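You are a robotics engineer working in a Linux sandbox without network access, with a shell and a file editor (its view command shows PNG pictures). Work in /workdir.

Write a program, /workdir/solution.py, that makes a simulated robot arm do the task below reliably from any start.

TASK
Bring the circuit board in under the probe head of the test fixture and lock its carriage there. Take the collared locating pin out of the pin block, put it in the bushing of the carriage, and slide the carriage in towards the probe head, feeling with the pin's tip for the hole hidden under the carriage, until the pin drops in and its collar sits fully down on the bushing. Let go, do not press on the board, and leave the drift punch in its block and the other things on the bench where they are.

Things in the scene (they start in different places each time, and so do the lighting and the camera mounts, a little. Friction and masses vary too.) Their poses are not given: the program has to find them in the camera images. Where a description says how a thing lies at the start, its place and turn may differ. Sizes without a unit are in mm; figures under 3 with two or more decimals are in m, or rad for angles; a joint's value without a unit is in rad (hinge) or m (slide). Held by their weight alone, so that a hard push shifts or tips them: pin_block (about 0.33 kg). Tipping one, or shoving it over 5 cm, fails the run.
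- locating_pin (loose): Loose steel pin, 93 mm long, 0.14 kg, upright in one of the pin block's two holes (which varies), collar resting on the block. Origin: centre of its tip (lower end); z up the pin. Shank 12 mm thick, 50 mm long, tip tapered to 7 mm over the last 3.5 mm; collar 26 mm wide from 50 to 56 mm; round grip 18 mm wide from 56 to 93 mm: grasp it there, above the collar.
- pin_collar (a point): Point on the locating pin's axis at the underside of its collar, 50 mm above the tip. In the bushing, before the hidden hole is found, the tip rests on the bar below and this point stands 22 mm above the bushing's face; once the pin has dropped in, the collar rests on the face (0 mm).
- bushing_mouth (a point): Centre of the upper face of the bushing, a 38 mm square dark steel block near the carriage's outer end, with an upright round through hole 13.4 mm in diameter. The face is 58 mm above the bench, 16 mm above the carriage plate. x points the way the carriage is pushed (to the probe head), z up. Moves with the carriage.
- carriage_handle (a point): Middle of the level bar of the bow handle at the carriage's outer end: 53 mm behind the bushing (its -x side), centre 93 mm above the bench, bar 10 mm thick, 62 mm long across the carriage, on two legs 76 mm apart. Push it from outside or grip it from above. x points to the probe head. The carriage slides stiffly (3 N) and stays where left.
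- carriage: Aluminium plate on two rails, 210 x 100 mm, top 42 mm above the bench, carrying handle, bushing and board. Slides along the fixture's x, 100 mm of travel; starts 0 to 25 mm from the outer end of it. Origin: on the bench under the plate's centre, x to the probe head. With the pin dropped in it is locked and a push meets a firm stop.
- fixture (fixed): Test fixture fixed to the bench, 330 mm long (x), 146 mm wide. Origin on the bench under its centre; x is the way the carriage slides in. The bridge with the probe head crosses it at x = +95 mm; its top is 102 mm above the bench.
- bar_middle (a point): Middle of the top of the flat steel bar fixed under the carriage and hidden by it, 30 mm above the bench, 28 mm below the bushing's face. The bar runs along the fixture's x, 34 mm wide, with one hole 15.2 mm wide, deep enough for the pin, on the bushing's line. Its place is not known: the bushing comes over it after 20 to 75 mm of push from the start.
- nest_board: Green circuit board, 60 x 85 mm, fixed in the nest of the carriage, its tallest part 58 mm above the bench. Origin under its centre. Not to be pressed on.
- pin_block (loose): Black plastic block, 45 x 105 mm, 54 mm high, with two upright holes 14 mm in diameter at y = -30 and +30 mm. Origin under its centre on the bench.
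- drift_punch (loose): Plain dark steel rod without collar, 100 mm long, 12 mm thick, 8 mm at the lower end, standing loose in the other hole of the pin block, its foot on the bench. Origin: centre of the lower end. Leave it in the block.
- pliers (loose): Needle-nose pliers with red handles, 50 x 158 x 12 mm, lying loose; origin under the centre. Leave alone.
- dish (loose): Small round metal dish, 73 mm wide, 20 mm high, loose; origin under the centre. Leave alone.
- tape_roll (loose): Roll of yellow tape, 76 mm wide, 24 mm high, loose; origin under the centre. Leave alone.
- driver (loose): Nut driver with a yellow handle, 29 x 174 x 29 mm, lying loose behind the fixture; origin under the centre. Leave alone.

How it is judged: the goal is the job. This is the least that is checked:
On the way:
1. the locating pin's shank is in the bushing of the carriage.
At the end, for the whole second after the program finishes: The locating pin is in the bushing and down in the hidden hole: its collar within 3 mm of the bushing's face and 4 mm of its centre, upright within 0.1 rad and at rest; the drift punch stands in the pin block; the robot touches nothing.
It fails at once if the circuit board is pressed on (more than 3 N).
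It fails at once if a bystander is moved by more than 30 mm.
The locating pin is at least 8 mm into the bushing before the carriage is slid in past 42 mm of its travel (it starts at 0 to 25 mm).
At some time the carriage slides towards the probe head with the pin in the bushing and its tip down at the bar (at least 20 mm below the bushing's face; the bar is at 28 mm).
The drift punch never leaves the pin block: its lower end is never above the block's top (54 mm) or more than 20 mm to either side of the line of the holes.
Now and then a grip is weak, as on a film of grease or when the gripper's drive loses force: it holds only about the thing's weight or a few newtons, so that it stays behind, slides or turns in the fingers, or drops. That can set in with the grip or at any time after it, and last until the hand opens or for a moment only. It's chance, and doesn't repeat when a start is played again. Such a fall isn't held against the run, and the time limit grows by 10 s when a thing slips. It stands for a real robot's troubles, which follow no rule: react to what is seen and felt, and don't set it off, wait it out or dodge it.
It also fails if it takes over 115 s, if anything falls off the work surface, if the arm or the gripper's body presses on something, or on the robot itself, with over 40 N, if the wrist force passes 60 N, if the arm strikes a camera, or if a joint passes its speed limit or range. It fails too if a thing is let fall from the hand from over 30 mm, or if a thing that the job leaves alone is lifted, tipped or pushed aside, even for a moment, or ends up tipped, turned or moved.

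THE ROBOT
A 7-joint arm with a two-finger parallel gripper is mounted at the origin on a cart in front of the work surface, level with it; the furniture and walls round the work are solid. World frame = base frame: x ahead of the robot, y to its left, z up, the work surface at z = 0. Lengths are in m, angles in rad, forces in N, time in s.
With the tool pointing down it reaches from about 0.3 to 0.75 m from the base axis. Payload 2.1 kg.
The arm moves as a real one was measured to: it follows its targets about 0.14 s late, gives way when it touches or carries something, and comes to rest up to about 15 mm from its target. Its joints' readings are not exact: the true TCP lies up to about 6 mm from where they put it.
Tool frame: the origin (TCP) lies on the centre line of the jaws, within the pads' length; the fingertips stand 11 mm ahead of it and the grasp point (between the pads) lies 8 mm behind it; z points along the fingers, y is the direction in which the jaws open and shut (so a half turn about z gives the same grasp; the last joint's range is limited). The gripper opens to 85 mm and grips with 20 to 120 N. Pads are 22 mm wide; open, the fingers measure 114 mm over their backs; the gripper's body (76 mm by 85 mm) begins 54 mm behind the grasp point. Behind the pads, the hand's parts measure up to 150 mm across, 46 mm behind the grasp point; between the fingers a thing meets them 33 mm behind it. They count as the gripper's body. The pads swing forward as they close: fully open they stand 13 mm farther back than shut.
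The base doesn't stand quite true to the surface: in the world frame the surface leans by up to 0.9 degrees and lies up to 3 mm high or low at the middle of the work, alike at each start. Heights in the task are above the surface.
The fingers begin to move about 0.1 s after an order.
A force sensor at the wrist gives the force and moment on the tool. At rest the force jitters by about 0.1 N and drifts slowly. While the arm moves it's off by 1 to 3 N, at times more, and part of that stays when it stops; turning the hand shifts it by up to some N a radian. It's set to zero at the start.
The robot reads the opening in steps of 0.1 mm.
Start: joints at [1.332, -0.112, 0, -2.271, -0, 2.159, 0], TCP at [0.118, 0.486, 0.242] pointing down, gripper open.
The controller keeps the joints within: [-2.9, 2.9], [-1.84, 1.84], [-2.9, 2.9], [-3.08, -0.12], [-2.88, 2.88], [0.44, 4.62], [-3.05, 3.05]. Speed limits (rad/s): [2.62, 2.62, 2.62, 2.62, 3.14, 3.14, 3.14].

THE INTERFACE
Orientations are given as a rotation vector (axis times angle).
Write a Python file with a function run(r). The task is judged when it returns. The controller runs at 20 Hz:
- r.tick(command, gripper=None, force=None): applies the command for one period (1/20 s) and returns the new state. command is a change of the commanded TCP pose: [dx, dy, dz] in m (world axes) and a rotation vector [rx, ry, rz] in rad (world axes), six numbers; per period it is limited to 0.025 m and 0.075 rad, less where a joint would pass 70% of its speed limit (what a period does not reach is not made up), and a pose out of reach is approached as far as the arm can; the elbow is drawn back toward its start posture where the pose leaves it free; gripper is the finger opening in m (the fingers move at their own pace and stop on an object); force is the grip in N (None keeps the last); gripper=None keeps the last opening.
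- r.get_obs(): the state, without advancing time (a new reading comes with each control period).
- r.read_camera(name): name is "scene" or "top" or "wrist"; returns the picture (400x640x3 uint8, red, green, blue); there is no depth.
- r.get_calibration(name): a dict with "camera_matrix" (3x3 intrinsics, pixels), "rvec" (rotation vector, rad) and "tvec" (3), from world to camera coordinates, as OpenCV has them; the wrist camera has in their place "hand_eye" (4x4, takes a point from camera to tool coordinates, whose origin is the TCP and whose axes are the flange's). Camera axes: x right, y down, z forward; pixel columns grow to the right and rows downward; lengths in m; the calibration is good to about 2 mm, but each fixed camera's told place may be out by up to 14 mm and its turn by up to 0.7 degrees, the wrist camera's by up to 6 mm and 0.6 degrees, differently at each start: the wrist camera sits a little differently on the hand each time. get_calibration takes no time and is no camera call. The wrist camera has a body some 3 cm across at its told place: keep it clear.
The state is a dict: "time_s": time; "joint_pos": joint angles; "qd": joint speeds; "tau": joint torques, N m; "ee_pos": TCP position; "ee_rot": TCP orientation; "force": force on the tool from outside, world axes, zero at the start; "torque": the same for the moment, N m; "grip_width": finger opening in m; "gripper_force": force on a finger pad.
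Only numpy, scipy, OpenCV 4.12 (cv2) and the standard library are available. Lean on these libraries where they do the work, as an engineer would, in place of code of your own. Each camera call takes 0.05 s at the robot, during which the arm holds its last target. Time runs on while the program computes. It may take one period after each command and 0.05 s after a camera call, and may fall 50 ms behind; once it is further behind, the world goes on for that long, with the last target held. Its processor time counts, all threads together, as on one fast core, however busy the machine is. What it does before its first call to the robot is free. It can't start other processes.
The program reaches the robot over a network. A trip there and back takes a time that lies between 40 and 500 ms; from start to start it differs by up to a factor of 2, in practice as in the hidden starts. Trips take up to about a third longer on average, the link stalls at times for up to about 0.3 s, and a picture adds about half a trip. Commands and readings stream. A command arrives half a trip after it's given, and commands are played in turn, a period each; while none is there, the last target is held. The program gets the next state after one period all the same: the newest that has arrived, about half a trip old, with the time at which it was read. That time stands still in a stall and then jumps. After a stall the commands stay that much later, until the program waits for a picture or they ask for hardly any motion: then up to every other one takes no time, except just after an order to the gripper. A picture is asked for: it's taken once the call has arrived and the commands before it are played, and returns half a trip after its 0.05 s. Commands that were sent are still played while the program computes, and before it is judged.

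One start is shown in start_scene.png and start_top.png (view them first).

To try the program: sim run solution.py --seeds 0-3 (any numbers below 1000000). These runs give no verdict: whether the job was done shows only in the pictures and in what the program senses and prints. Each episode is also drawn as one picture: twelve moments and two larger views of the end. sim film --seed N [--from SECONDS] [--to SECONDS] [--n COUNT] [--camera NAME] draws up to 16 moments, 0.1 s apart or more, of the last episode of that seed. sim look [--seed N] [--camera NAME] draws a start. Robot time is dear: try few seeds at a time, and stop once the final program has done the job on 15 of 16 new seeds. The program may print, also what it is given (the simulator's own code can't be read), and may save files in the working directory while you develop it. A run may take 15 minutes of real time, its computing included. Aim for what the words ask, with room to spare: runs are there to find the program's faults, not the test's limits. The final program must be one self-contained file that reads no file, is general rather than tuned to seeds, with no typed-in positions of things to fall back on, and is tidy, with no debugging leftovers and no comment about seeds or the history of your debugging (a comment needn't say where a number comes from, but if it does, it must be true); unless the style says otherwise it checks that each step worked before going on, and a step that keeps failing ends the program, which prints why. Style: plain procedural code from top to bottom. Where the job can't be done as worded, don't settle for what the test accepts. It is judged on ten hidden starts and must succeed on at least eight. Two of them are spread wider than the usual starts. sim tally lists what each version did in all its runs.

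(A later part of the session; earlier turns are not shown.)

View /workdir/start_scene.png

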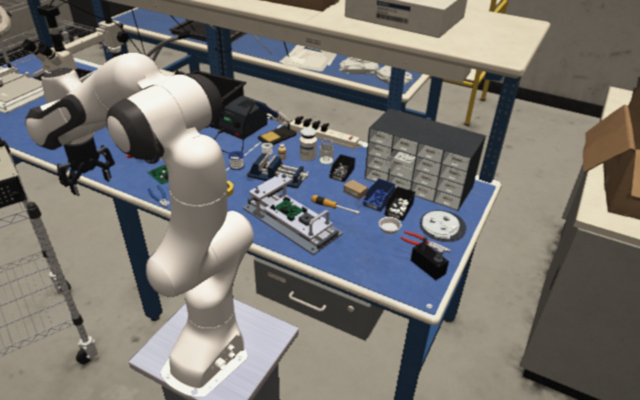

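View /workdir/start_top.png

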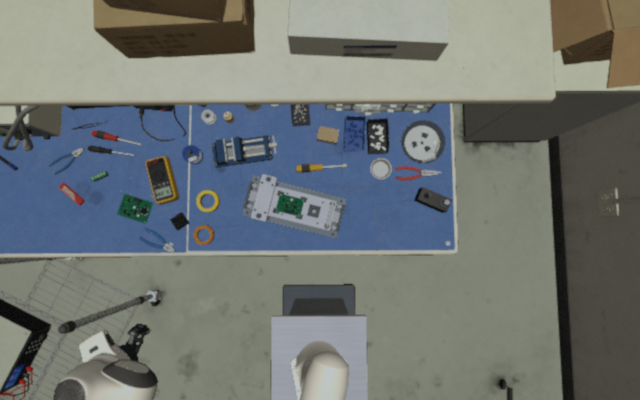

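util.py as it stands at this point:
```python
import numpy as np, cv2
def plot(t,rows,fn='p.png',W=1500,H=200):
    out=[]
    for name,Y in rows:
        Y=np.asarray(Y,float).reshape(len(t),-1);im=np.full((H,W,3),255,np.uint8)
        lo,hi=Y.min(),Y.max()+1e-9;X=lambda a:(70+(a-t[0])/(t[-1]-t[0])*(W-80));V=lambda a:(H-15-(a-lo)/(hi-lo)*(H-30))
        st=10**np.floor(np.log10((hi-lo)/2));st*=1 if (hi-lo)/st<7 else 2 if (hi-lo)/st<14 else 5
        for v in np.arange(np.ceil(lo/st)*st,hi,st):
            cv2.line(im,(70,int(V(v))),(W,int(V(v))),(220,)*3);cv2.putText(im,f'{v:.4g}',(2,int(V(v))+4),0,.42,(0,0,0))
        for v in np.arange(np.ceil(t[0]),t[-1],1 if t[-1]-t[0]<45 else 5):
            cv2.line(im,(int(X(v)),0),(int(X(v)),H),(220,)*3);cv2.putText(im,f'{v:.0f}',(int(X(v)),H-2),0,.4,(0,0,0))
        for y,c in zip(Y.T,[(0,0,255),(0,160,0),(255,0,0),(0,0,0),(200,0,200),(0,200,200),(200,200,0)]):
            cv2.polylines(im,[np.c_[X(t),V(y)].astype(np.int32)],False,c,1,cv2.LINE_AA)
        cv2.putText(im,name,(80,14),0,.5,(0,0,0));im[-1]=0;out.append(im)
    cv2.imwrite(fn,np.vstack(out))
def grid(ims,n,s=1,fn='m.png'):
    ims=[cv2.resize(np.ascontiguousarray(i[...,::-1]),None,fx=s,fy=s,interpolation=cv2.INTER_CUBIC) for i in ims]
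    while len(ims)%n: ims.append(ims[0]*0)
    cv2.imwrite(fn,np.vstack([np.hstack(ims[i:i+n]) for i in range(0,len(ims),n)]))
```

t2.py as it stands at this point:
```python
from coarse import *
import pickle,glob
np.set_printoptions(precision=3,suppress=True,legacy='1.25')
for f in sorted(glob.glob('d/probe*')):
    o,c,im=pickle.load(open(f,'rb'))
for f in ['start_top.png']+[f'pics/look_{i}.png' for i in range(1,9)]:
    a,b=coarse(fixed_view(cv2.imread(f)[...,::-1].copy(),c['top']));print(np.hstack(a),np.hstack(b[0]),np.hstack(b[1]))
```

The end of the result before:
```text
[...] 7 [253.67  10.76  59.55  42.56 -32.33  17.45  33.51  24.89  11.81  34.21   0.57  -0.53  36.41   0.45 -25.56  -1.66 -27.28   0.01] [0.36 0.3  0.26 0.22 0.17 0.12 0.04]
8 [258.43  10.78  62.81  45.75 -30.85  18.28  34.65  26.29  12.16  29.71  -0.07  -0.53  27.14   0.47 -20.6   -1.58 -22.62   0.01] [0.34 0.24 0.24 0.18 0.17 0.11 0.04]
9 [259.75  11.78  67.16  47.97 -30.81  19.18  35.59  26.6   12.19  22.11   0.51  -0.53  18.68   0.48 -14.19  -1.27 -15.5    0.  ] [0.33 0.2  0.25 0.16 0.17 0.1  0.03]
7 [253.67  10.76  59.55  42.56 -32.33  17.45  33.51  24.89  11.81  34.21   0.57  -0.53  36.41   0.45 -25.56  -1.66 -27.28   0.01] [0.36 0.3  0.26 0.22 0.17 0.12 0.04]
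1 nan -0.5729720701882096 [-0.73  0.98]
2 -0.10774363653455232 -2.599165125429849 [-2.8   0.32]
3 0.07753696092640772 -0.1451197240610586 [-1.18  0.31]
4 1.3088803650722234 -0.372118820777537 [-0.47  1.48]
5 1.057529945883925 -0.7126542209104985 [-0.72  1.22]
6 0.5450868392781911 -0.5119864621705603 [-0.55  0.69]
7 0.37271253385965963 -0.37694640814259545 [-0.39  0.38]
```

```bash
cd /workdir; cat > armsim.py <<'E'
import numpy as np,pickle
from scipy.spatial.transform import Rotation as Rot
import cv2
DH=[(0,.333,0),(0,0,-1),(0,.316,1),(.0825,0,1),(-.0825,.384,-1),(0,0,1),(.088,.2694,1)]
def kin(q,mass=False):
    R=np.eye(3);p=np.zeros(3);Z=[];P=[]
    for (a,d,al),t in zip(DH,q):
        c,s=np.cos(t),np.sin(t);ca=1-abs(al)
        p=p+R[:,0]*a;R=R@np.array([[c,-s,0],[ca*s,ca*c,-al],[al*s,al*c,ca]]);p=p+R[:,2]*d;Z.append(R[:,2]);P.append(p)
    Z=np.array(Z);P=np.array(P);J=np.vstack([np.cross(Z,p-P).T,Z.T])
    if not mass: return p,R,J
    M=np.diag([.25,.25,.25,.25,.1,.1,.08])
    for m,c,n in((6,P[2]*.5+P[3]*.5,3),(2.5,P[4],5),(1.8,p-.2*Z[6],7)):
        Jc=np.cross(Z,c-P).T;Jc[:,n:]=0;M=M+m*Jc.T@Jc
    return p,R,J,M
Q0=np.array([1.332,-.1119,0,-2.2717,0,2.159,0])
class Arm:
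    def __init__(s,f=(.85,1.25,.6,.85,1,.5,.37),kx=400,kr=15,kq=1,load=2,ns=.03,lag=7,bias=np.zeros(7)):
        s.__dict__.update(locals());s.q=Q0.copy();s.qd=Q0.copy();s.v=np.zeros(7);s.fr=np.zeros(7);s.p,s.R,_=kin(Q0);s.out=[];s.ext=np.zeros(3);s.tick(np.zeros(6))
    def get_obs(s): return s.out[max(0,len(s.out)-1-s.lag)]
    def tick(s,c,g=None,f=None):
        s.p=s.p+c[:3];s.R=cv2.Rodrigues(np.array(c[3:]))[0]@s.R
        for i in range(2):
            p,R,J=kin(s.qd);Ji=np.linalg.pinv(J);s.qd=s.qd+Ji@np.r_[s.p-p,Rot.from_matrix(s.R@R.T).as_rotvec()]+(i==0)*s.ns*(np.eye(7)-Ji@J)@(Q0-s.qd)
        p,R,J,M=kin(s.q,True)
        K=np.diag([40,30,50,25,35,25,10])*s.kq+J.T@np.diag([s.kx]*3+[s.kr]*3)@J;D=np.diag([4,6,5,5,3,2,1])+J.T@np.diag([37]*3+[2]*3)@J
        h=.0125;A=np.linalg.inv(M+h*D)*h
        for _ in range(4):
            v=A@(M@s.v/h+K@(s.qd-s.q)-J[2]*s.load+s.bias+J[:3].T@s.ext+s.fr)
            for it in range(5):
                for j in range(7):
                    n=min(s.f[j],max(-s.f[j],s.fr[j]-v[j]/A[j,j]));v+=A[j]*(n-s.fr[j]);s.fr[j]=n
            s.v=v;s.q=s.q+h*v
        p,R,_=kin(s.q)
        s.out.append(dict(time_s=len(s.out)*.05,joint_pos=s.q,ee_pos=p,ee_rot=Rot.from_matrix(R).as_rotvec(),force=np.zeros(3),grip_width=.016,gripper_force=80))
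        return s.get_obs()
E
cat > t8.py <<'E'
from armsim import *;from util import *
from scipy.optimize import least_squares
from multiprocessing import Pool
np.set_printoptions(precision=2,suppress=True,linewidth=160)
Ls=[pickle.load(open('d/ex1.pkl','rb'))[2],[l for l in pickle.load(open('d/ex2.pkl','rb'))[2] if l['time_s']<28]]
def replay(x,L):
    a=Arm(x[:7],x[7]*400,x[8]*15,x[9],x[10],x[11]*.03,7,np.r_[x[12:18],0]);o=[];pp,pr=L[0]['cp']*0+a.p,Rot.from_matrix(a.R);t=L[0]['time_s']
    for l in L:
        a.ext[2]=-1.4*(l['gripper_force']>20)
        if l['time_s']-t>.5:
            for _ in range(10): a.tick(np.zeros(6))
        t=l['time_s'];R=Rot.from_rotvec(l['cr']);b=a.tick(np.r_[l['cp']-pp,(R*pr.inv()).as_rotvec()]);pp,pr=l['cp'],R;o.append(np.r_[b['ee_pos'],b['ee_rot']])
    return np.array(o)
def res(x):
    out=[]
    for L in Ls:
        o=replay(x,L);g=lambda k:np.array([l[k] for l in L]);p=g('ee_pos')
        w=(np.linalg.norm(np.roll(p,3,0)-np.roll(p,-3,0),axis=1)<.006)&(g('time_s')>5.5)
        out.append(np.c_[(o[:,:3]-p)*1e3,(Rot.from_rotvec(o[:,3:])*Rot.from_rotvec(g('ee_rot')).inv()).as_rotvec()*200][w].ravel())
    return np.r_[np.concatenate(out),(x-x0)*3]
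x0=np.r_[.85,1.25,.6,.85,1,.5,.37,1,1,1,2,1,np.zeros(6)]
with Pool(4) as pool:
    def jac(x):
        r=pool.map(res,[x]+list(x+.02*np.eye(len(x))));return (np.array(r[1:])-r[0]).T/.02
    s=least_squares(res,x0,jac,loss='soft_l1',max_nfev=12)
print(res(x0).std(),s.fun.std(),repr(s.x))
L=Ls[0];g=lambda k:np.array([l[k] for l in L]);o=replay(s.x,L)
plot(g('time_s'),[('real',np.clip((g('cp')-g('ee_pos'))*1e3,-15,15)),('model',np.clip((g('cp')-o[:,:3])*1e3,-15,15))],H=300)
E
time OMP_NUM_THREADS=1 python3 t8.py
```

View /workdir/p.png

```text
2.132915209378182 1.5394519963720854 array([ 0.99,  1.24,  0.97,  1.01,  1.47,  0.46,  0.32,  0.82,  1.03,  1.06,  1.  ,  0.34, -1.94,  0.08,  4.  , -0.15, -0.15,  0.05])

real	0m58.551s
user	2m36.636s
sys	0m0.444s
```

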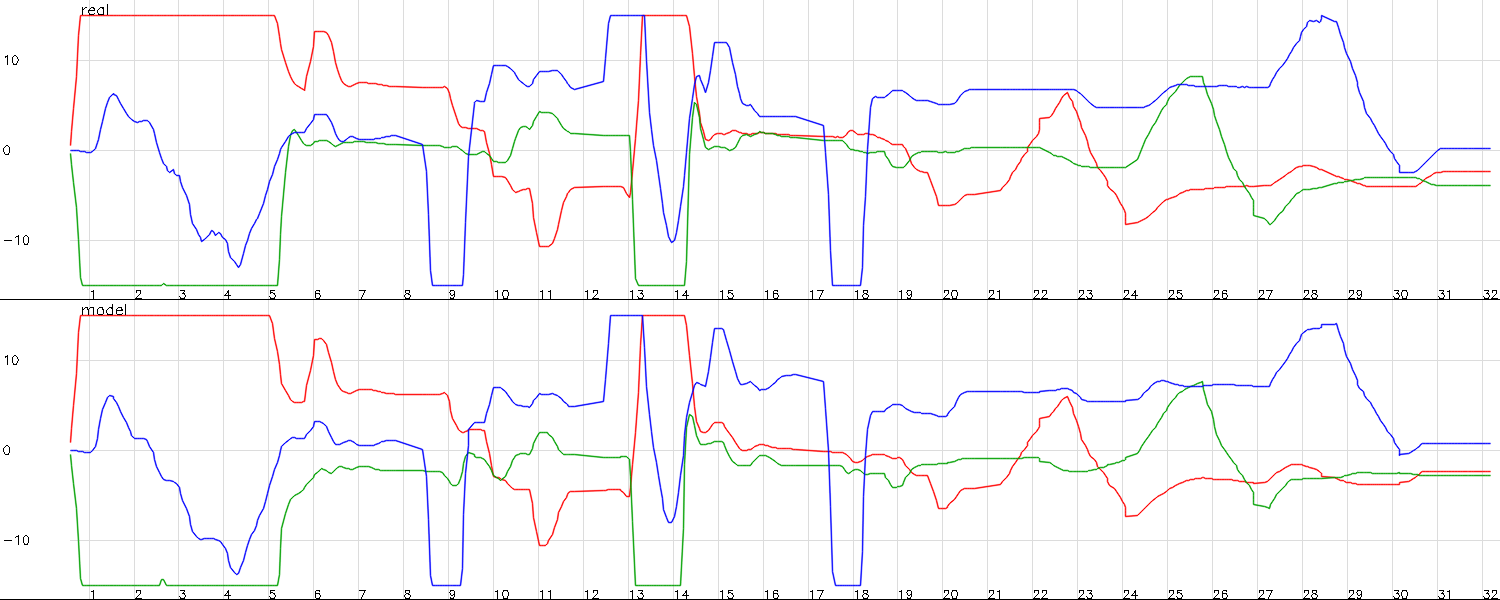

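```bash
cd /workdir; cat > t9.py <<'E'
from armsim import *;from util import *
from types import SimpleNamespace as NS
from collections import deque
from multiprocessing import Pool
import itertools
np.set_printoptions(precision=2,suppress=True,linewidth=160)
UP=np.array([0,0,1.])
def down(yaw): return Rot.from_euler('xz',[np.pi,yaw])
F=np.array([.6,1.25,.5,.95,1,.48,.35])
def step(a,p,R):
    a.trail.append(np.r_[p,R.as_quat()]);T=np.array(a.trail);o=a.o
    ep=T[:,:3]-o['ee_pos'];er=(Rot.from_quat(T[:,3:])*Rot.from_rotvec(o['ee_rot']).inv()).as_rotvec()
    E=np.c_[ep,er];E=np.linspace(E[:-1],E[1:],8).reshape(-1,6)
    e=np.r_[E[np.linalg.norm(E[:,:3],axis=1).argmin(),:3],E[np.linalg.norm(E[:,3:],axis=1).argmin(),3:]]
    n=e*a.g;a.trim=a.trim+n
    J=kin(o['joint_pos'])[2]
    a.s=np.clip(a.s+np.linalg.pinv(J)@(np.r_[p-a.p,(R*a.R.inv()).as_rotvec()]+n*a.boost)/a.d,-1,1)
    K=np.diag([40,30,50,25,35,25,10])+J.T@np.diag([350]*3+[15]*3)@J
    off=a.trim+J@np.linalg.solve(K,F*a.k*a.s)
    cp,cR=p+off[:3],Rot.from_rotvec(off[3:])*R
    a.o=a.r.tick(np.r_[cp-a.cp,(cR*a.cR.inv()).as_rotvec()]);a.p,a.R,a.cp,a.cR=p,R,cp,cR
def go(a,p,R,v):
    p0,R0=a.p,a.R;w=(R*R0.inv()).as_rotvec();n=int(20*max(np.linalg.norm(p-p0)/v,np.linalg.norm(w)/.9,.1))
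    s=np.cumsum(np.convolve(np.ones(n),np.hanning(int(6+v*40))));s/=s[-1]
    for k in s: step(a,p0+k*(p-p0),Rot.from_rotvec(k*w)*R0)
def hold(a,n):
    for _ in range(n): step(a,a.p,a.R)
def trial(args):
    (k,g,d,boost),seed=args;rng=np.random.default_rng(seed)
    r=Arm(np.array([.95,1.25,.8,1,1.1,.48,.35])*rng.uniform(.8,1.2,7),350,15,1.05,rng.uniform(0,3),.02,rng.integers(5,11))
    o=r.get_obs();p=o['ee_pos'];R=Rot.from_rotvec(o['ee_rot'])
    a=NS(r=r,o=o,p=p,R=R,cp=p,cR=R,trim=np.zeros(6),s=np.zeros(7),trail=deque([np.r_[p,R.as_quat()]],16),k=k,g=g,d=d*np.array([1,1,1,1,3,3,3]),boost=boost)
    go(a,np.array([.42,.25,.24]),down(0),.3);R=down(-1.5+rng.uniform(-.3,.3));b=np.array([rng.uniform(.42,.55),rng.uniform(-.1,.1),.06]);go(a,b+.12*UP,R,.3);hold(a,25)
    c=np.array([rng.uniform(.42,.6),rng.uniform(-.4,-.2),.075]);out=[]
    def seg(p,v,n):
        i=len(r.out);go(a,p,R,v);hold(a,n);e=np.array([o['ee_pos'] for o in r.out[i:]])-p;return np.linalg.norm(e[:,:2],axis=1)*1e3,abs(e[-1,2])*1e3
    seg(c+.1*UP,.25,25);e,z=seg(c+.05*UP,.08,20);out+=[e[-1]]
    e,z=seg(c,.04,25);out+=[e.max(),e[-1],z]
    r.ext[2]=-1.4;e,z=seg(c+.06*UP,.03,0);out+=[e.max()]
    seg(c+.11*UP,.08,0);seg(b+.125*UP,.2,10);e,z=seg(b+.085*UP,.04,30);out+=[e[-1],z]
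    e,z=seg(b+.06*UP,.012,0);out+=[e[25:].max()]
    return out
if __name__=='__main__':
  print('hover | desc max, end, z | lift max | pre-ins xy,z | entry')
  with Pool(4) as pool:
    for c in [(0,.05,.001,1)]+list(itertools.product((.7,.9),(.025,.05),(.001,.003),(1,3))):
        o=np.array(pool.map(trial,[(c,s) for s in range(12)]));print(c,o.mean(0),o.max(0))
E
time OMP_NUM_THREADS=1 python3 t9.py
```

```text
hover | desc max, end, z | lift max | pre-ins xy,z | entry
(0, 0.05, 0.001, 1) [2.55 2.7  1.71 1.1  4.89 1.81 0.78 2.14] [4.8  4.71 2.99 2.03 6.44 3.01 1.75 3.2 ]
(0.7, 0.025, 0.001, 1) [2.13 2.37 0.52 0.54 2.07 1.37 0.82 1.32] [3.63 3.71 1.64 1.18 3.7  2.67 1.35 2.58]
(0.7, 0.025, 0.001, 3) [2.09 2.25 0.54 0.56 2.08 1.36 0.86 1.31] [3.15 3.19 1.96 1.26 3.73 2.8  1.39 2.36]
(0.7, 0.025, 0.003, 1) [2.05 2.36 0.43 0.61 2.2  1.49 0.85 1.26] [3.78 3.82 1.4  1.14 4.53 2.47 1.8  2.51]
(0.7, 0.025, 0.003, 3) [2.21 2.42 0.53 0.55 2.18 1.38 0.88 1.32] [4.04 3.96 1.78 1.2  4.4  2.68 1.66 2.68]
(0.7, 0.05, 0.001, 1) [1.36 1.6  0.41 0.77 1.96 0.8  0.74 1.2 ] [2.69 3.36 0.92 1.53 3.99 1.73 1.7  2.09]
(0.7, 0.05, 0.001, 3) [1.24 1.75 0.42 0.67 2.07 0.77 0.67 1.49] [2.04 3.14 1.2  1.38 4.09 1.2  1.41 2.35]
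(0.7, 0.05, 0.003, 1) [1.53 1.74 0.5  0.95 2.16 0.92 0.75 1.3 ] [2.61 2.9  1.1  1.7  4.13 1.98 1.75 2.29]
(0.7, 0.05, 0.003, 3) [1.33 1.7  0.36 0.73 2.18 0.72 0.66 1.33] [2.5  3.28 0.75 1.41 3.77 1.68 1.45 1.9 ]
(0.9, 0.025, 0.001, 1) [1.83 2.08 0.7  0.36 2.2  0.95 0.39 1.43] [2.83 3.34 1.72 0.97 3.8  2.31 1.68 2.44]
(0.9, 0.025, 0.001, 3) [1.9  2.08 0.62 0.49 2.07 0.75 0.28 1.4 ] [3.19 3.83 1.62 1.09 4.21 2.1  0.74 2.13]
(0.9, 0.025, 0.003, 1) [1.68 2.23 0.56 0.4  2.29 1.22 0.81 1.32] [3.57 3.72 1.46 0.77 4.99 2.26 1.94 2.52]
(0.9, 0.025, 0.003, 3) [1.95 2.16 0.65 0.41 2.14 0.97 0.39 1.36] [3.04 3.28 1.73 1.02 4.28 2.27 1.67 2.54]
(0.9, 0.05, 0.001, 1) [1.62 1.77 0.69 0.58 2.08 0.72 0.66 1.32] [3.52 3.38 1.18 1.49 4.09 1.33 1.09 2.35]
(0.9, 0.05, 0.001, 3) [1.48 2.02 0.57 0.32 2.09 0.78 0.42 1.64] [2.83 4.17 1.21 0.54 4.24 3.3  0.78 2.44]
(0.9, 0.05, 0.003, 1) [1.63 1.83 0.57 0.6  2.23 0.81 0.55 1.54] [2.91 3.02 1.06 1.21 4.05 2.31 1.03 2.43]
(0.9, 0.05, 0.003, 3) [1.55 1.79 0.64 0.62 1.94 0.91 0.43 1.34] [3.67 3.68 1.05 1.67 4.12 2.83 0.93 2.97]

real	0m26.368s
user	1m41.423s
sys	0m0.202s
```

```bash
cd /workdir; cat > solution.py <<'E'
"""Lock the carriage of the test fixture with the locating pin.

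The top camera finds fixture and pin block roughly, the wrist camera measures
them. The pin is stood in the bushing with its tip on the hidden bar, the
carriage is pushed by its handle until the pin drops into the hole and stops
it, and a touch on the pin's top confirms that the collar is down.

Units are m, rad, N and s. An edge is a pair of 3D points, ordered so that its
brighter side lies to the right in the picture.
"""
from collections import deque
from itertools import product
from types import SimpleNamespace

import cv2
import numpy as np
from scipy.ndimage import gaussian_filter1d, map_coordinates
from scipy.optimize import least_squares
from scipy.spatial.transform import Rotation

UP = np.array([0.0, 0.0, 1.0])
RATE = 20

# The parts.
PIN_LENGTH = 0.093
COLLAR_HEIGHT = 0.050                   # underside of the collar above the tip
BLOCK_SIZE = (0.105, 0.045, 0.054)
BLOCK_HOLE = 0.030                      # either hole from the block's centre
BUSHING_SIZE = (0.038, 0.038, 0.016)
BUSHING_HEIGHT = 0.058
BAR_DEPTH = 0.028                       # below the bushing's face
BOARD_AHEAD = 0.077                     # board's centre from the bushing's
HANDLE_BEHIND, HANDLE_ABOVE = 0.053, 0.035
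LONGEST_PUSH = 0.075

# The hand.
FINGERTIP = 0.011                       # ahead of the TCP
GRASP_DEPTH = 0.020                     # TCP below the pin's top
GRASP_OPENING = 0.050
GRIP_FORCE = 80

# The arm: links (a, d, alpha), and its rough stiffness and joint friction.
LINKS = [(0, 0.333, 0), (0, 0, -np.pi / 2), (0, 0.316, np.pi / 2), (0.0825, 0, np.pi / 2),
         (-0.0825, 0.384, -np.pi / 2), (0, 0, np.pi / 2), (0.088, 0.107, np.pi / 2)]
JOINT_STIFFNESS = np.diag([40, 30, 50, 25, 35, 25, 10])
TOOL_STIFFNESS = np.diag([350, 350, 350, 15, 15, 15])
JOINT_FRICTION = np.array([0.5, 1.0, 0.4, 0.75, 0.8, 0.4, 0.28])
TRIM_GAIN = 0.05                        # share of the pose error taken out per period
GIVE = 0.0008                           # sideways yield in contact, m/N


# ---------------------------------------------------------------- motion

def heading(yaw):
    return np.array([np.cos(yaw), np.sin(yaw), 0.0])


def pointing_down(yaw):
    return Rotation.from_euler("xz", [np.pi, yaw])


def tool_rotation(obs):
    return Rotation.from_rotvec(obs["ee_rot"])


def connect(r):
    """The state that the motion and camera functions share."""
    obs = r.get_obs()
    pos, rot = np.array(obs["ee_pos"]), tool_rotation(obs)
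    wrist = r.get_calibration("wrist")
    return SimpleNamespace(
        r=r, obs=obs, pos=pos, rot=rot, sent_pos=pos, sent_rot=rot,
        trail=deque([np.r_[pos, rot.as_quat()]], maxlen=15), forces=deque([obs["force"]], maxlen=4),
        trim=np.zeros(6), drag=np.zeros(7),
        matrix=np.array(wrist["camera_matrix"]), hand_eye=np.array(wrist["hand_eye"]))


def jacobian(obs):
    rot, origin, columns = Rotation.identity(), np.zeros(3), []
    for (a, d, alpha), angle in zip(LINKS, obs["joint_pos"]):
        origin = origin + rot.apply([a, 0, 0])
        rot = rot * Rotation.from_euler("XZ", [alpha, angle])
        axis = rot.apply(UP)
        origin = origin + d * axis
        columns.append(np.r_[np.cross(axis, obs["ee_pos"] - origin), axis])
    return np.transpose(columns)


def path_error(arm):
    """Offset from the tool to the nearest of its recent targets, so that mere lag is no error."""
    trail = np.array(arm.trail)
    shifts = trail[:, :3] - arm.obs["ee_pos"]
    turns = (Rotation.from_quat(trail[:, 3:]) * tool_rotation(arm.obs).inv()).as_rotvec()
    dense = [np.linspace(e[:-1], e[1:], 12).reshape(-1, 3) for e in (shifts, turns)]
    return np.concatenate([e[np.linalg.norm(e, axis=1).argmin()] for e in dense])


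def step(arm, pos, rot, give=0.0, **grip):
    """Aim at a pose for one period, with integral trim and joint friction compensation."""
    arm.trail.append(np.r_[pos, rot.as_quat()])
    error = path_error(arm)
    error[:3] += give
    nudge = TRIM_GAIN * error
    arm.trim += nudge
    jac = jacobian(arm.obs)
    motion = np.r_[pos - arm.pos, (rot * arm.rot.inv()).as_rotvec()] + 2 * nudge
    arm.drag = np.clip(arm.drag + np.linalg.pinv(jac) @ motion / 0.002, -1, 1)
    stiffness = JOINT_STIFFNESS + jac.T @ TOOL_STIFFNESS @ jac
    lead = arm.trim + jac @ np.linalg.solve(stiffness, JOINT_FRICTION * arm.drag)
    sent_pos, sent_rot = pos + lead[:3], Rotation.from_rotvec(lead[3:]) * rot
    command = np.r_[sent_pos - arm.sent_pos, (sent_rot * arm.sent_rot.inv()).as_rotvec()]
    arm.obs = arm.r.tick(command, **grip)
    arm.forces.append(arm.obs["force"])
    arm.pos, arm.rot, arm.sent_pos, arm.sent_rot = pos, rot, sent_pos, sent_rot


def felt(arm):
    return np.mean(arm.forces, axis=0)


def hold(arm, seconds):
    for _ in range(round(seconds * RATE)):
        step(arm, arm.pos, arm.rot)


def settle(arm, tolerance, timeout=2.5):
    """Hold the target until the tool stays near it."""
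    near = 0
    for _ in range(round(timeout * RATE)):
        step(arm, arm.pos, arm.rot)
        near = near + 1 if np.linalg.norm(arm.pos - arm.obs["ee_pos"]) < tolerance else 0
        if near >= 6:
            return


def straight_path(arm, pos, rot, speed):
    """Poses, one a period, from the present target to a new one, with a soft start and stop."""
    shift, turn = pos - arm.pos, (rot * arm.rot.inv()).as_rotvec()
    periods = 1 + int(RATE * max(np.linalg.norm(shift) / speed, np.linalg.norm(turn) / 0.8))
    progress = np.cumsum(np.convolve(np.ones(periods), np.hanning(int(6 + 40 * speed))))
    return [(arm.pos + s * shift, Rotation.from_rotvec(s * turn) * arm.rot)
            for s in progress / progress[-1]]


def move(arm, pos, rot=None, speed=0.25):
    for pose in straight_path(arm, pos, arm.rot if rot is None else rot, speed):
        step(arm, *pose)


def guarded_move(arm, pos, speed, limit):
    """Move straight, yielding sideways. If resisted with `limit`, ease off and return True."""
    way = (pos - arm.pos) / np.linalg.norm(pos - arm.pos)
    rest, trim = felt(arm), arm.trim.copy()
    for pose in straight_path(arm, pos, arm.rot, speed) + [(pos, arm.rot)] * 10:
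        force = felt(arm) - rest
        if -force @ way > limit:
            arm.trim[:3] -= way * ((arm.trim - trim)[:3] @ way)
            move(arm, arm.pos - way * ((arm.pos - arm.obs["ee_pos"]) @ way), speed=0.08)
            return True
        step(arm, *pose, give=GIVE * (force - way * (force @ way)))
    return False


def set_fingers(arm, opening, wait=0.9):
    step(arm, arm.pos, arm.rot, gripper=opening, force=GRIP_FORCE)
    hold(arm, wait)


def holding(arm):
    return 0.010 < arm.obs["grip_width"] < 0.022


# ---------------------------------------------------------------- pictures

def make_view(image, matrix, rot, eye):
    """A picture, as taken and in linear light, with the camera's axes and place."""
    image = image.astype(np.float32)
    return SimpleNamespace(image=image, linear=255 * (image / 255) ** 2.2,
                           matrix=matrix, rot=rot, eye=eye)


def top_view(arm):
    calibration = arm.r.get_calibration("top")
    rot = Rotation.from_rotvec(calibration["rvec"]).as_matrix().T
    return make_view(arm.r.read_camera("top"), np.array(calibration["camera_matrix"]),
                     rot, -rot @ calibration["tvec"])


def wrist_view(arm):
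    image = arm.r.read_camera("wrist")
    arm.obs = arm.r.get_obs()
    return mounted_view(arm, image)


def mounted_view(arm, image):
    tool = tool_rotation(arm.obs).as_matrix()
    return make_view(image, arm.matrix, tool @ arm.hand_eye[:3, :3],
                     arm.obs["ee_pos"] + tool @ arm.hand_eye[:3, 3])


def project(view, points):
    rays = (points - view.eye) @ view.rot @ view.matrix.T
    return rays[..., :2] / rays[..., 2:]


def sample(gray, pixels):
    return map_coordinates(gray, [pixels[..., 1], pixels[..., 0]], order=1, mode="nearest")


def plan(view, centre, yaw, size, scale=0.002):
    """The picture mapped onto a level rectangle, and the matrix from its pixels to the world."""
    columns, rows = (round(s / scale) | 1 for s in size)
    right, down = heading(yaw) * scale, heading(yaw - np.pi / 2) * scale
    to_world = np.c_[right, down, centre - right * (columns // 2) - down * (rows // 2)]
    warp = view.matrix @ view.rot.T @ (to_world - np.outer(view.eye, UP))
    flags = cv2.WARP_INVERSE_MAP | cv2.INTER_LINEAR
    return cv2.warpPerspective(view.image, warp, (columns, rows), flags=flags), to_world


# ---------------------------------------------------------------- edge models

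def chain(points):
    return np.stack([points[:-1], points[1:]], axis=1)


def line(start, end, count):
    return chain(np.linspace(start, end, count + 3)[1:-1])


def arc(height, radius, start, end, count):
    angles = np.linspace(start, end, count + 1)
    return chain(np.c_[radius * np.cos(angles), radius * np.sin(angles), np.full(count + 1, height)])


def place(edges, rot, origin):
    return edges @ rot.as_matrix().T + origin


def grid(reach, spacing):
    """All shifts up to `reach` either way along each axis."""
    return np.array(list(product(*[np.arange(-n, n + 1) * spacing
                                   for n in np.round(np.array(reach) / spacing)])))


def edge_pixels(view, edges):
    """Middle of each edge in the picture, and the unit normal towards its brighter side."""
    ends = project(view, edges)
    normals = (ends[..., 1, ::-1] - ends[..., 0, ::-1]) * [-1, 1]
    return ends.mean(axis=-2), normals / (np.linalg.norm(normals, axis=-1, keepdims=True) + 1e-9)


def best_shift(view, gray, edges, shifts):
    """The contrast (up to 1) and the shift with which the edges match the picture best."""
    pixels, normals = edge_pixels(view, edges + shifts[:, None, None])
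    rise = sample(gray, pixels + 2.5 * normals) - sample(gray, pixels - 2.5 * normals)
    scores = np.tanh(rise / 50).mean(axis=1)
    return scores.max(), shifts[scores.argmax()]


def fit_edges(view, gray, model, guess, spread):
    """Parameters that lay model(parameters) on the picture's edges, and the share that match."""
    guess, spread = np.array(guess), np.array(spread)
    fit = guess
    for reach in (4, 3, 2):
        pixels, normals = edge_pixels(view, model(fit))
        offsets = np.arange(-reach - 2, reach + 2.01, 0.125)
        profiles = sample(gray, pixels[:, None] + offsets[:, None] * normals[:, None])
        slopes = 8 * gaussian_filter1d(profiles, 6, order=1)[:, 16:-16]
        steepest = offsets[16 + slopes.argmax(axis=1)]
        seen = (slopes.max(axis=1) > 3) & (abs(steepest) < reach)

        def misses(x):
            return ((project(view, model(x)).mean(axis=1) - pixels) * normals).sum(axis=1) - steepest

        fit = least_squares(lambda x: np.r_[misses(x)[seen], 0.5 * (x - guess) / spread], fit,
                            x_scale=spread, loss="cauchy", f_scale=reach / 4, max_nfev=12).x
    return fit, np.mean(seen & (abs(misses(fit)) < 1))


def box_outline(view, pose, size):
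    """Outline of a dark box, in its own frame; pose is its top's centre and its yaw."""
    corners = np.array(list(product((-0.5, 0.5), (-0.5, 0.5), (-1, 0)))) * size
    pixels = project(view, place(corners, Rotation.from_euler("z", pose[3]), pose[:3]))
    hull = corners[cv2.convexHull(pixels.astype(np.float32), clockwise=True, returnPoints=False)[:, 0]]
    return np.vstack([line(a, b, 14) for a, b in zip(hull, np.roll(hull, -1, axis=0)) if a[2] == b[2]])


def fit_box(view, channel, guess, size, reach, more_edges=np.empty((0, 2, 3))):
    """Pose of a dark box within `reach` of the guess, and the share of its edges that match."""
    def posed(edges, pose):
        return place(edges, Rotation.from_euler("z", pose[3]), pose[:3])

    outline, found = box_outline(view, guess, size), []
    for turn in (-0.08, 0, 0.08):
        score, shift = best_shift(view, view.image[..., channel], posed(outline, guess + [0, 0, 0, turn]),
                                  grid((reach, reach, 0), 0.002))
        found.append((score, guess + np.r_[shift, turn]))
    guess = max(found, key=lambda f: f[0])[1]
    spread = (0.01, 0.01, 0.01, 0.1)
    outline = box_outline(view, guess, size)
    for edges in (outline, np.vstack([outline, more_edges])):
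        guess, share = fit_edges(view, view.linear[..., channel], lambda x: posed(edges, x), guess, spread)
    return guess, share


def pin_rim():
    """Edges of the pin's bright, chamfered top, from the top's centre."""
    return arc(-0.001, 0.0088, np.pi, -np.pi, 36)


def pin_outline():
    """The rim, and collar and shank as seen from above and from +x against something bright."""
    tip = -PIN_LENGTH
    return np.vstack([pin_rim(),
                      arc(tip + COLLAR_HEIGHT, 0.0128, -1.1, -0.55, 4),
                      arc(tip + COLLAR_HEIGHT, 0.0128, 0.55, 1.1, 4),
                      arc(tip + 0.0035, 0.0059, -1.4, 1.4, 12),
                      line([0, 0.0059, tip + 0.003], [0, 0.0059, tip + 0.027], 8),
                      line([0, -0.0059, tip + 0.027], [0, -0.0059, tip + 0.003], 8)])


# ---------------------------------------------------------------- finding things

def reach_plan(view, height):
    """Plan of what lies ahead within the arm's reach."""
    image, to_world = plan(view, np.array([0.5, 0, height]), -np.pi / 2, (1.5, 0.6))
    return cv2.GaussianBlur(image, (0, 0), 1) + 1, to_world


def spot_bushing(view):
    """Rough pose of the bushing: the dark square beside a green board on a bright plate."""
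    image, to_world = reach_plan(view, BUSHING_HEIGHT)
    red, green, blue = cv2.split(image)
    mask = ((green > 1.25 * red) & (green > 1.1 * blue)).astype(np.uint8)
    mask = cv2.morphologyEx(mask, cv2.MORPH_CLOSE, np.ones((7, 7)))
    carriage = np.ones((45, 81), np.float32)
    carriage[8:38, 39:], carriage[13:32, 12:31] = 0.3, 0.5
    best, pose = 0.6, None
    for contour in cv2.findContours(mask, cv2.RETR_EXTERNAL, cv2.CHAIN_APPROX_SIMPLE)[0]:
        centre, size, _ = cv2.minAreaRect(contour)
        if min(size) < 18:
            continue
        board = to_world @ [*centre, 1]
        for yaw in np.radians(np.arange(0, 360, 2)):
            patch, _ = plan(view, board - 0.04 * heading(yaw), yaw, (0.16, 0.09))
            score = cv2.matchTemplate(patch[..., 0], carriage, cv2.TM_CCOEFF_NORMED)[0, 0]
            if score > best:
                best, pose = score, np.r_[board - BOARD_AHEAD * heading(yaw), yaw]
    if pose is None:
        raise RuntimeError("the top camera shows no fixture")
    return pose


def spot_blocks(view):
    """Rough poses of the likeliest block-sized black rectangles on the blue mat, best first."""
    image, to_world = reach_plan(view, BLOCK_SIZE[2])
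    red, green, blue = cv2.split(image)
    bluish = (blue > 1.25 * red) & (blue > green)
    level = np.median(blue[bluish])
    mat = (bluish & (blue > 0.75 * level)).astype(np.float32)
    black = ((image.max(axis=2) < 0.7 * level) & (blue - red < 0.2 * level)).astype(np.float32)
    rows, columns = np.mgrid[-40:41, -40:41] * 0.002
    yaws, scores = np.radians(np.arange(0, 180, 6)), []
    for yaw in yaws:
        along = abs(rows * np.cos(yaw) + columns * np.sin(yaw)) - BLOCK_SIZE[0] / 2
        across = abs(columns * np.cos(yaw) - rows * np.sin(yaw)) - BLOCK_SIZE[1] / 2
        outside = np.maximum(along, across)
        body, ring = outside < 0, (outside > 0.003) & (outside < 0.015)
        scores.append(cv2.filter2D(black, -1, 2 * body / body.sum()) + cv2.filter2D(mat, -1, ring / ring.sum()))
    scores = np.array(scores)
    best, poses = scores.max(axis=0), []
    for _ in range(3):
        column, row = cv2.minMaxLoc(best)[3]
        poses.append(np.r_[to_world @ [column, row, 1], yaws[scores[:, row, column].argmax()]])
        cv2.circle(best, (column, row), 30, 0, -1)
    return [pose for pose in poses if np.linalg.norm(pose[:2]) < 0.78]


def calibrate_wrist(arm, image):
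    """Correct the wrist camera's mounting from the edges of the wide open finger pads."""
    side, inner, tip, heel = -0.011, 0.0442, -0.002, -0.0395
    pad = np.vstack([line([side, inner, tip], [side, inner, heel], 12),
                     line([side, inner, heel], [side + 0.004, inner, heel], 4),
                     line([side, inner + 0.005, heel], [side, inner, heel], 6)])
    pads = np.vstack([pad, pad[:, ::-1] * [1, -1, 1]]) - arm.hand_eye[:3, 3]
    view = make_view(image, arm.matrix, arm.hand_eye[:3, :3], np.zeros(3))
    _, shift = best_shift(view, view.image.mean(axis=2), pads, grid([0.007] * 3, 0.0008))
    fit, share = fit_edges(view, view.linear.mean(axis=2),
                           lambda x: place(pads + x[:3], Rotation.from_rotvec(x[3:]), 0),
                           np.r_[shift, 0, 0, 0], [0.005] * 3 + [0.003] * 3)
    if share < 0.7:
        return False
    arm.hand_eye[:3, 3] -= fit[:3]
    arm.hand_eye[:3, :3] = Rotation.from_rotvec(-fit[3:]).as_matrix() @ arm.hand_eye[:3, :3]
    return True


def measure_bushing(view, guess, reach):
    """Centre of the bushing's mouth and the carriage's yaw, or None."""
    plate = -BUSHING_SIZE[2]
    sides = np.vstack([line([-0.03, 0.05, plate], [0.09, 0.05, plate], 20),
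                       line([0.09, -0.05, plate], [-0.03, -0.05, plate], 20)])
    pose, share = fit_box(view, 0, guess, BUSHING_SIZE, reach, sides)
    return pose if share > 0.5 and abs(pose[2] - BUSHING_HEIGHT) < 0.02 else None


def measure_pin_top(view, guess, reach):
    """Centre of the top of the upright pin within `reach` (x, y, z) of the guess, or None."""
    red, rim = view.image[..., 0], pin_rim()
    contrast, shift = best_shift(view, red, rim + guess, grid(reach, 0.001))
    top, share = fit_edges(view, red, lambda x: rim + x, guess + shift, np.maximum(reach, 0.0003))
    return top if contrast > 0.45 and share > 0.65 else None


def measure_held_pin(arm, view):
    """Top and upward axis of the pin in the tool frame, seen against the carriage plate, or None."""
    tool, red = tool_rotation(arm.obs), view.image[..., 0]
    eye = arm.hand_eye[:3, 3]
    outline = place(pin_outline(), pointing_down(np.arctan2(eye[1], eye[0])), 0)

    def model(x):
        return place(place(outline, Rotation.from_euler("xy", x[3:]), x[:3]), tool, arm.obs["ee_pos"])

    shifts, found = tool.apply(grid((0.009, 0, 0.018), 0.0012)), []
    for tilt in np.arange(-0.3, 0.31, 0.03):
        guess = np.array([0, 0, 0.010 - GRASP_DEPTH, 0, tilt])
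        score, shift = best_shift(view, red, model(guess), shifts)
        found.append((score, guess + np.r_[tool.inv().apply(shift), 0, 0]))
    fit, share = fit_edges(view, red, model, max(found, key=lambda f: f[0])[1],
                           (0.005, 0.002, 0.005, 0.02, 0.05))
    return (fit[:3], Rotation.from_euler("xy", fit[3:]).apply(-UP)) if share > 0.7 else None


# ---------------------------------------------------------------- the steps

def hand_over(bushing):
    """Jaws across the carriage, camera on the side of the probe head."""
    return pointing_down(bushing[3] - np.pi)


def survey_fixture(arm, guess):
    """Swing over to the fixture, calibrate the wrist camera and measure the bushing."""
    above = guess[:3] + 0.13 * UP
    halfway = (arm.pos + above) / 2
    halfway[:2] *= np.linalg.norm(arm.pos[:2]) / np.linalg.norm(halfway[:2])
    move(arm, np.r_[halfway[:2], arm.pos[2]], pointing_down(0), speed=0.3)
    for rise in (0, 0.02, -0.02):
        move(arm, above + rise * UP, hand_over(guess), speed=0.3)
        settle(arm, 0.008)
        image = wrist_view(arm).image
        if calibrate_wrist(arm, image):
            bushing = measure_bushing(mounted_view(arm, image), guess, 0.04)
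            if bushing is not None:
                return bushing
    raise RuntimeError("the wrist camera cannot make out the finger pads and the bushing")


def pin_in_block(arm, guess):
    """Look at the block from above; the top of the pin standing in it, or None."""
    rot = min((pointing_down(guess[3] + turn) for turn in (0, np.pi)),
              key=lambda rot: (rot * arm.rot.inv()).magnitude())
    move(arm, guess[:3] + 0.11 * UP, rot)
    settle(arm, 0.008)
    view = wrist_view(arm)
    block, share = fit_box(view, 2, guess, BLOCK_SIZE, 0.04)
    if share < 0.5:
        return None
    tops = [block[:3] + side * BLOCK_HOLE * heading(block[3]) + (PIN_LENGTH - COLLAR_HEIGHT) * UP
            for side in (-1, 1)]
    brighter = sample(view.image[..., 0], project(view, np.array(tops))).argmax()
    return measure_pin_top(view, tops[brighter], (0.005, 0.005, 0))


def take_pin(arm, top):
    """Grip the pin in the block and draw it out; False, with the hand open and clear, if it stays."""
    set_fingers(arm, GRASP_OPENING, wait=0)
    move(arm, top + 0.03 * UP, speed=0.08)
    settle(arm, 0.002)
    top = measure_pin_top(wrist_view(arm), top, (0.005, 0.005, 0))
    if top is None:
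        return False
    grasp = top - GRASP_DEPTH * UP
    if not guarded_move(arm, grasp, 0.04, 5):
        settle(arm, 0.001)
        set_fingers(arm, 0)
        if holding(arm):
            lift = 0.025 * UP
            guarded_move(arm, grasp + lift, 0.025, 10)
            seen = measure_pin_top(wrist_view(arm), top + lift / 2, (0.005, 0.005, 0.018))
            if seen is not None and seen[2] - arm.obs["ee_pos"][2] > GRASP_DEPTH - 0.004:
                move(arm, grasp + 0.11 * UP, speed=0.06)
                return True
            if seen is not None:
                move(arm, arm.pos - (seen[2] - top[2]) * UP, speed=0.03)
    set_fingers(arm, GRASP_OPENING)
    move(arm, top + 0.04 * UP, speed=0.08)
    return False


def insert_pin(arm, bushing):
    """Carry the pin to the bushing and lower its tip onto the bar; False if it gets lost."""
    along, across = heading(bushing[3]), heading(bushing[3] + np.pi / 2)
    for search in (0 * along, 0 * along, along, -along, across, -across):
        # From here the camera sees the whole bushing, and the pin against the plate behind it.
        move(arm, bushing[:3] - 0.012 * along + 0.132 * UP, hand_over(bushing), speed=0.2)
        settle(arm, 0.005)
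        view = wrist_view(arm)
        if not holding(arm):
            return False
        seen, held = measure_bushing(view, bushing, 0.012), measure_held_pin(arm, view)
        if seen is None or held is None:
            continue
        bushing[:] = seen
        top, axis = held
        upright = Rotation.align_vectors(UP, arm.rot.apply(axis))[0] * arm.rot
        at_mouth = bushing[:3] + 0.0025 * search - upright.apply(top - PIN_LENGTH * axis)
        move(arm, at_mouth + 0.035 * UP, upright, speed=0.06)
        move(arm, at_mouth + 0.007 * UP, speed=0.04)
        settle(arm, 0.001)
        guarded_move(arm, at_mouth - (BAR_DEPTH + 0.001) * UP, 0.013, 6)
        if not holding(arm):
            return False
        if at_mouth[2] - arm.obs["ee_pos"][2] > BAR_DEPTH - 0.006:
            return True
        print("The pin did not enter the bushing.")
        move(arm, at_mouth + 0.03 * UP, speed=0.04)
    raise RuntimeError("the pin cannot be brought into the bushing")


def release_pin(arm, bushing):
    set_fingers(arm, GRASP_OPENING)
    move(arm, bushing[:3] + 0.1 * UP, hand_over(bushing), speed=0.08)


def push_carriage(arm, bushing):
    """Push the handle slowly until the carriage stops; the bushing's new pose."""
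    along = heading(bushing[3])
    to_handle = -(HANDLE_BEHIND + 0.016) * along + (HANDLE_ABOVE - 0.003) * UP
    start = bushing[:3] + to_handle - 0.016 * along
    move(arm, np.r_[start[:2], arm.pos[2]], speed=0.15)
    set_fingers(arm, 0.02, wait=0.2)
    if guarded_move(arm, start, 0.06, 6):
        raise RuntimeError("something is in the way behind the handle")
    if not guarded_move(arm, bushing[:3] + to_handle + (LONGEST_PUSH + 0.025) * along, 0.012, 10):
        raise RuntimeError("the carriage met no stop")
    pushed = (arm.obs["ee_pos"] - to_handle - bushing[:3]) @ along
    move(arm, arm.pos - 0.012 * along, speed=0.04)
    move(arm, arm.pos + 0.07 * UP, speed=0.1)
    return bushing + np.r_[pushed * along, 0]


def collar_gap(arm, bushing):
    """Press lightly on the pin's top; how far the collar then stands above the bushing."""
    above = bushing[:3] + 0.095 * UP
    move(arm, above, speed=0.15)
    settle(arm, 0.004)
    seen = measure_bushing(wrist_view(arm), bushing, 0.012)
    if seen is not None:
        bushing[:] = seen
    set_fingers(arm, 0, wait=0.2)
    seated = bushing[:3] + (PIN_LENGTH - COLLAR_HEIGHT + FINGERTIP) * UP
    touched = guarded_move(arm, seated - 0.012 * UP, 0.02, 4)
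    gap = arm.obs["ee_pos"][2] - seated[2]
    move(arm, above, speed=0.08)
    if not touched:
        raise RuntimeError("there is no pin in the bushing")
    return gap


def lock_carriage(arm):
    overview = top_view(arm)
    rough, blocks = spot_bushing(overview), spot_blocks(overview)
    bushing = survey_fixture(arm, rough)
    for _ in range(4):
        top = pin_in_block(arm, blocks[0])
        if top is not None and take_pin(arm, top) and insert_pin(arm, bushing):
            break
        print("retry", arm.obs["time_s"])
        set_fingers(arm, 0.085)
    else:
        raise RuntimeError("the pin could not be taken to the bushing")
    release_pin(arm, bushing)
    for _ in range(2):
        bushing = push_carriage(arm, bushing)
        gap = collar_gap(arm, bushing)
        print(f"The collar stands {gap * 1000:.1f} mm above the bushing.")
        if gap < 0.003:
            return
    raise RuntimeError("the pin does not drop into the hidden hole")


def run(r):
    arm = connect(r)
    try:
        lock_carriage(arm)
        print("The carriage is locked.")
    except RuntimeError as reason:
        print(f"Stopped: {reason}.")
    hold(arm, 0.5)
E
cat > devtail.py <<'E'

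# ---- development logging
import pickle,hashlib
np.set_printoptions(precision=2,suppress=True,linewidth=170)
_L=[];_P=[];_A=[]
_step=step
def step(arm,*a,**k):
    _step(arm,*a,**k);_A[:]=[arm];_L.append(dict(arm.obs,cp=arm.sent_pos,goal=arm.pos))
_mv=make_view
def make_view(image,*a):
    if image.dtype==np.uint8: _P.append((image,a,dict(_A[0].obs) if _A else None,_A[0].hand_eye.copy() if _A else None))
    return _mv(image,*a)
_S=[]
def _wrapq(n,i):
    f=globals()[n]
    def g(*a,**k):
        v=f(*a,**k);_S.append((n[0],v[i]));return v
    globals()[n]=g
_wrapq('fit_edges',1);_wrapq('best_shift',0)
def _fmt(v):
    if isinstance(v,np.ndarray): return str(v*1e3)
    if isinstance(v,(tuple,list)): return ' '.join(map(_fmt,v))
    return str(v)
def _wrap(n):
    if n not in globals(): return
    f=globals()[n]
    def g(*a,**k):
        _S.clear();i=len(_L);v=f(*a,**k);x=''
        if _S: x='c%.2f '%max([s for t,s in _S if t=='b']+[0])+'s%.2f'%([0]+[s for t,s in _S if t=='f'])[-1]
        if n=='guarded_move':
            F=np.array([l['force'] for l in _L[i:]])-_L[i]['force'];x=f'dF {F.min(0)} {F.max(0)} err {(_L[-1]["ee_pos"]-a[1])*1e3} w {_L[-1]["grip_width"]*1e3:.1f} g {_L[-1]["gripper_force"]:.0f}'
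        print('%5.1f'%(_L[-1]['time_s'] if _L else 0),n,_fmt(v),x);return v
    globals()[n]=g
for _n in 'spot_bushing spot_blocks spot_block calibrate_wrist measure_bushing measure_pin_top measure_held_pin guarded_move spot_fallen_pin measure_lying_pin'.split(): _wrap(_n)
_run=run
def run(r):
    tag=hashlib.md5(np.array(r.get_calibration('top')['tvec']).tobytes()).hexdigest()[:5];print('tag',tag)
    try: _run(r)
    finally: pickle.dump((_L,_P),open(f'd/r_{tag}.pkl','wb'))
E
cat > t10.py <<'E'
from solution import *;from util import grid as mont;import pickle,time,glob,solution
np.set_printoptions(precision=2,suppress=True,linewidth=170)
cal,top,L,P=pickle.load(open('d/ex1.pkl','rb'));P2=pickle.load(open('d/ex2.pkl','rb'))[3]
f0=solution.fit_edges
def fe(*a):
    v=f0(*a);print('   share %.2f'%v[1]);return v
solution.fit_edges=fe
for f in ['start_top.png']+[f'pics/look_{i}.png' for i in range(1,9)]:
    r=SimpleNamespace(get_obs=lambda:P[0][1],get_calibration=lambda n:cal[n],read_camera=lambda n:cv2.imread(f)[...,::-1]);arm=connect(r);v=top_view(arm);t=time.time();print(spot_bushing(v),spot_blocks(v),time.time()-t)
print(calibrate_wrist(arm,P[0][0]));b=measure_bushing(mounted_view(arm,P[0][0]),np.array([.54,-.11,.058,1.25]),.04);print(b*1e3)
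for i in (0,1,2):
    arm.obs=P2[i][1];print(measure_pin_top(mounted_view(arm,P2[i][0]),np.array([.59,-.316,.097]),(.005,.005,.018))*1e3,arm.obs['ee_pos']*1e3)
for i in (3,4,5,6):
    arm.obs=P2[i][1];t=time.time();v=mounted_view(arm,P2[i][0]);h=measure_held_pin(arm,v);print(h and (h[0]*1e3,h[1]*57),time.time()-t)
    if i>3: print(measure_bushing(v,b,.012)*1e3)
E
python3 t10.py
```

```text
[0.51 0.03 0.06 1.33] [array([ 0.55, -0.36,  0.05,  1.15])] 0.6688263416290283
[0.52 0.08 0.06 1.85] [array([ 0.65, -0.17,  0.05,  1.57])] 0.612816572189331
[0.5  0.03 0.06 1.36] [array([ 0.49, -0.38,  0.05,  1.68])] 0.6291866302490234
[0.57 0.05 0.06 1.64] [array([ 0.46, -0.26,  0.05,  1.47])] 0.6168279647827148
[0.5  0.07 0.06 1.36] [array([ 0.53, -0.36,  0.05,  1.88])] 0.635697603225708
[ 0.53 -0.02  0.06  1.47] [array([ 0.48, -0.25,  0.05,  1.88])] 0.626091480255127
[0.53 0.03 0.06 1.47] [array([ 0.47, -0.31,  0.05,  1.47])] 0.636833906173706
[0.52 0.02 0.06 1.43] [array([ 0.52, -0.3 ,  0.05,  1.36])] 0.6304993629455566
[0.5  0.09 0.06 1.75] [array([ 0.46, -0.3 ,  0.05,  1.68])] 0.6376175880432129
   share 0.98
True
   share 1.00
   share 1.00
[ 514.59 -130.39   59.06 1310.2 ]
   share 1.00
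[ 590.41 -316.35   96.61] [ 592.84 -317.4   127.09]
   share 1.00
[ 591.38 -317.83   95.95] [ 590.85 -316.37   71.95]
   share 0.81
[ 591.64 -317.97   94.52] [ 591.43 -316.7    72.07]
   share 0.35
None 0.2375469207763672
   share 0.64
None 0.2229454517364502
   share 0.89
   share 0.94
[ 514.63 -130.56   59.11 1309.75]
   share 0.33
None 0.22561097145080566
   share 0.79
   share 0.88
[ 515.16 -131.05   59.48 1309.06]
   share 0.38
None 0.22581052780151367
   share 0.62
   share 0.78
[ 514.56 -130.88   58.93 1308.64]
```

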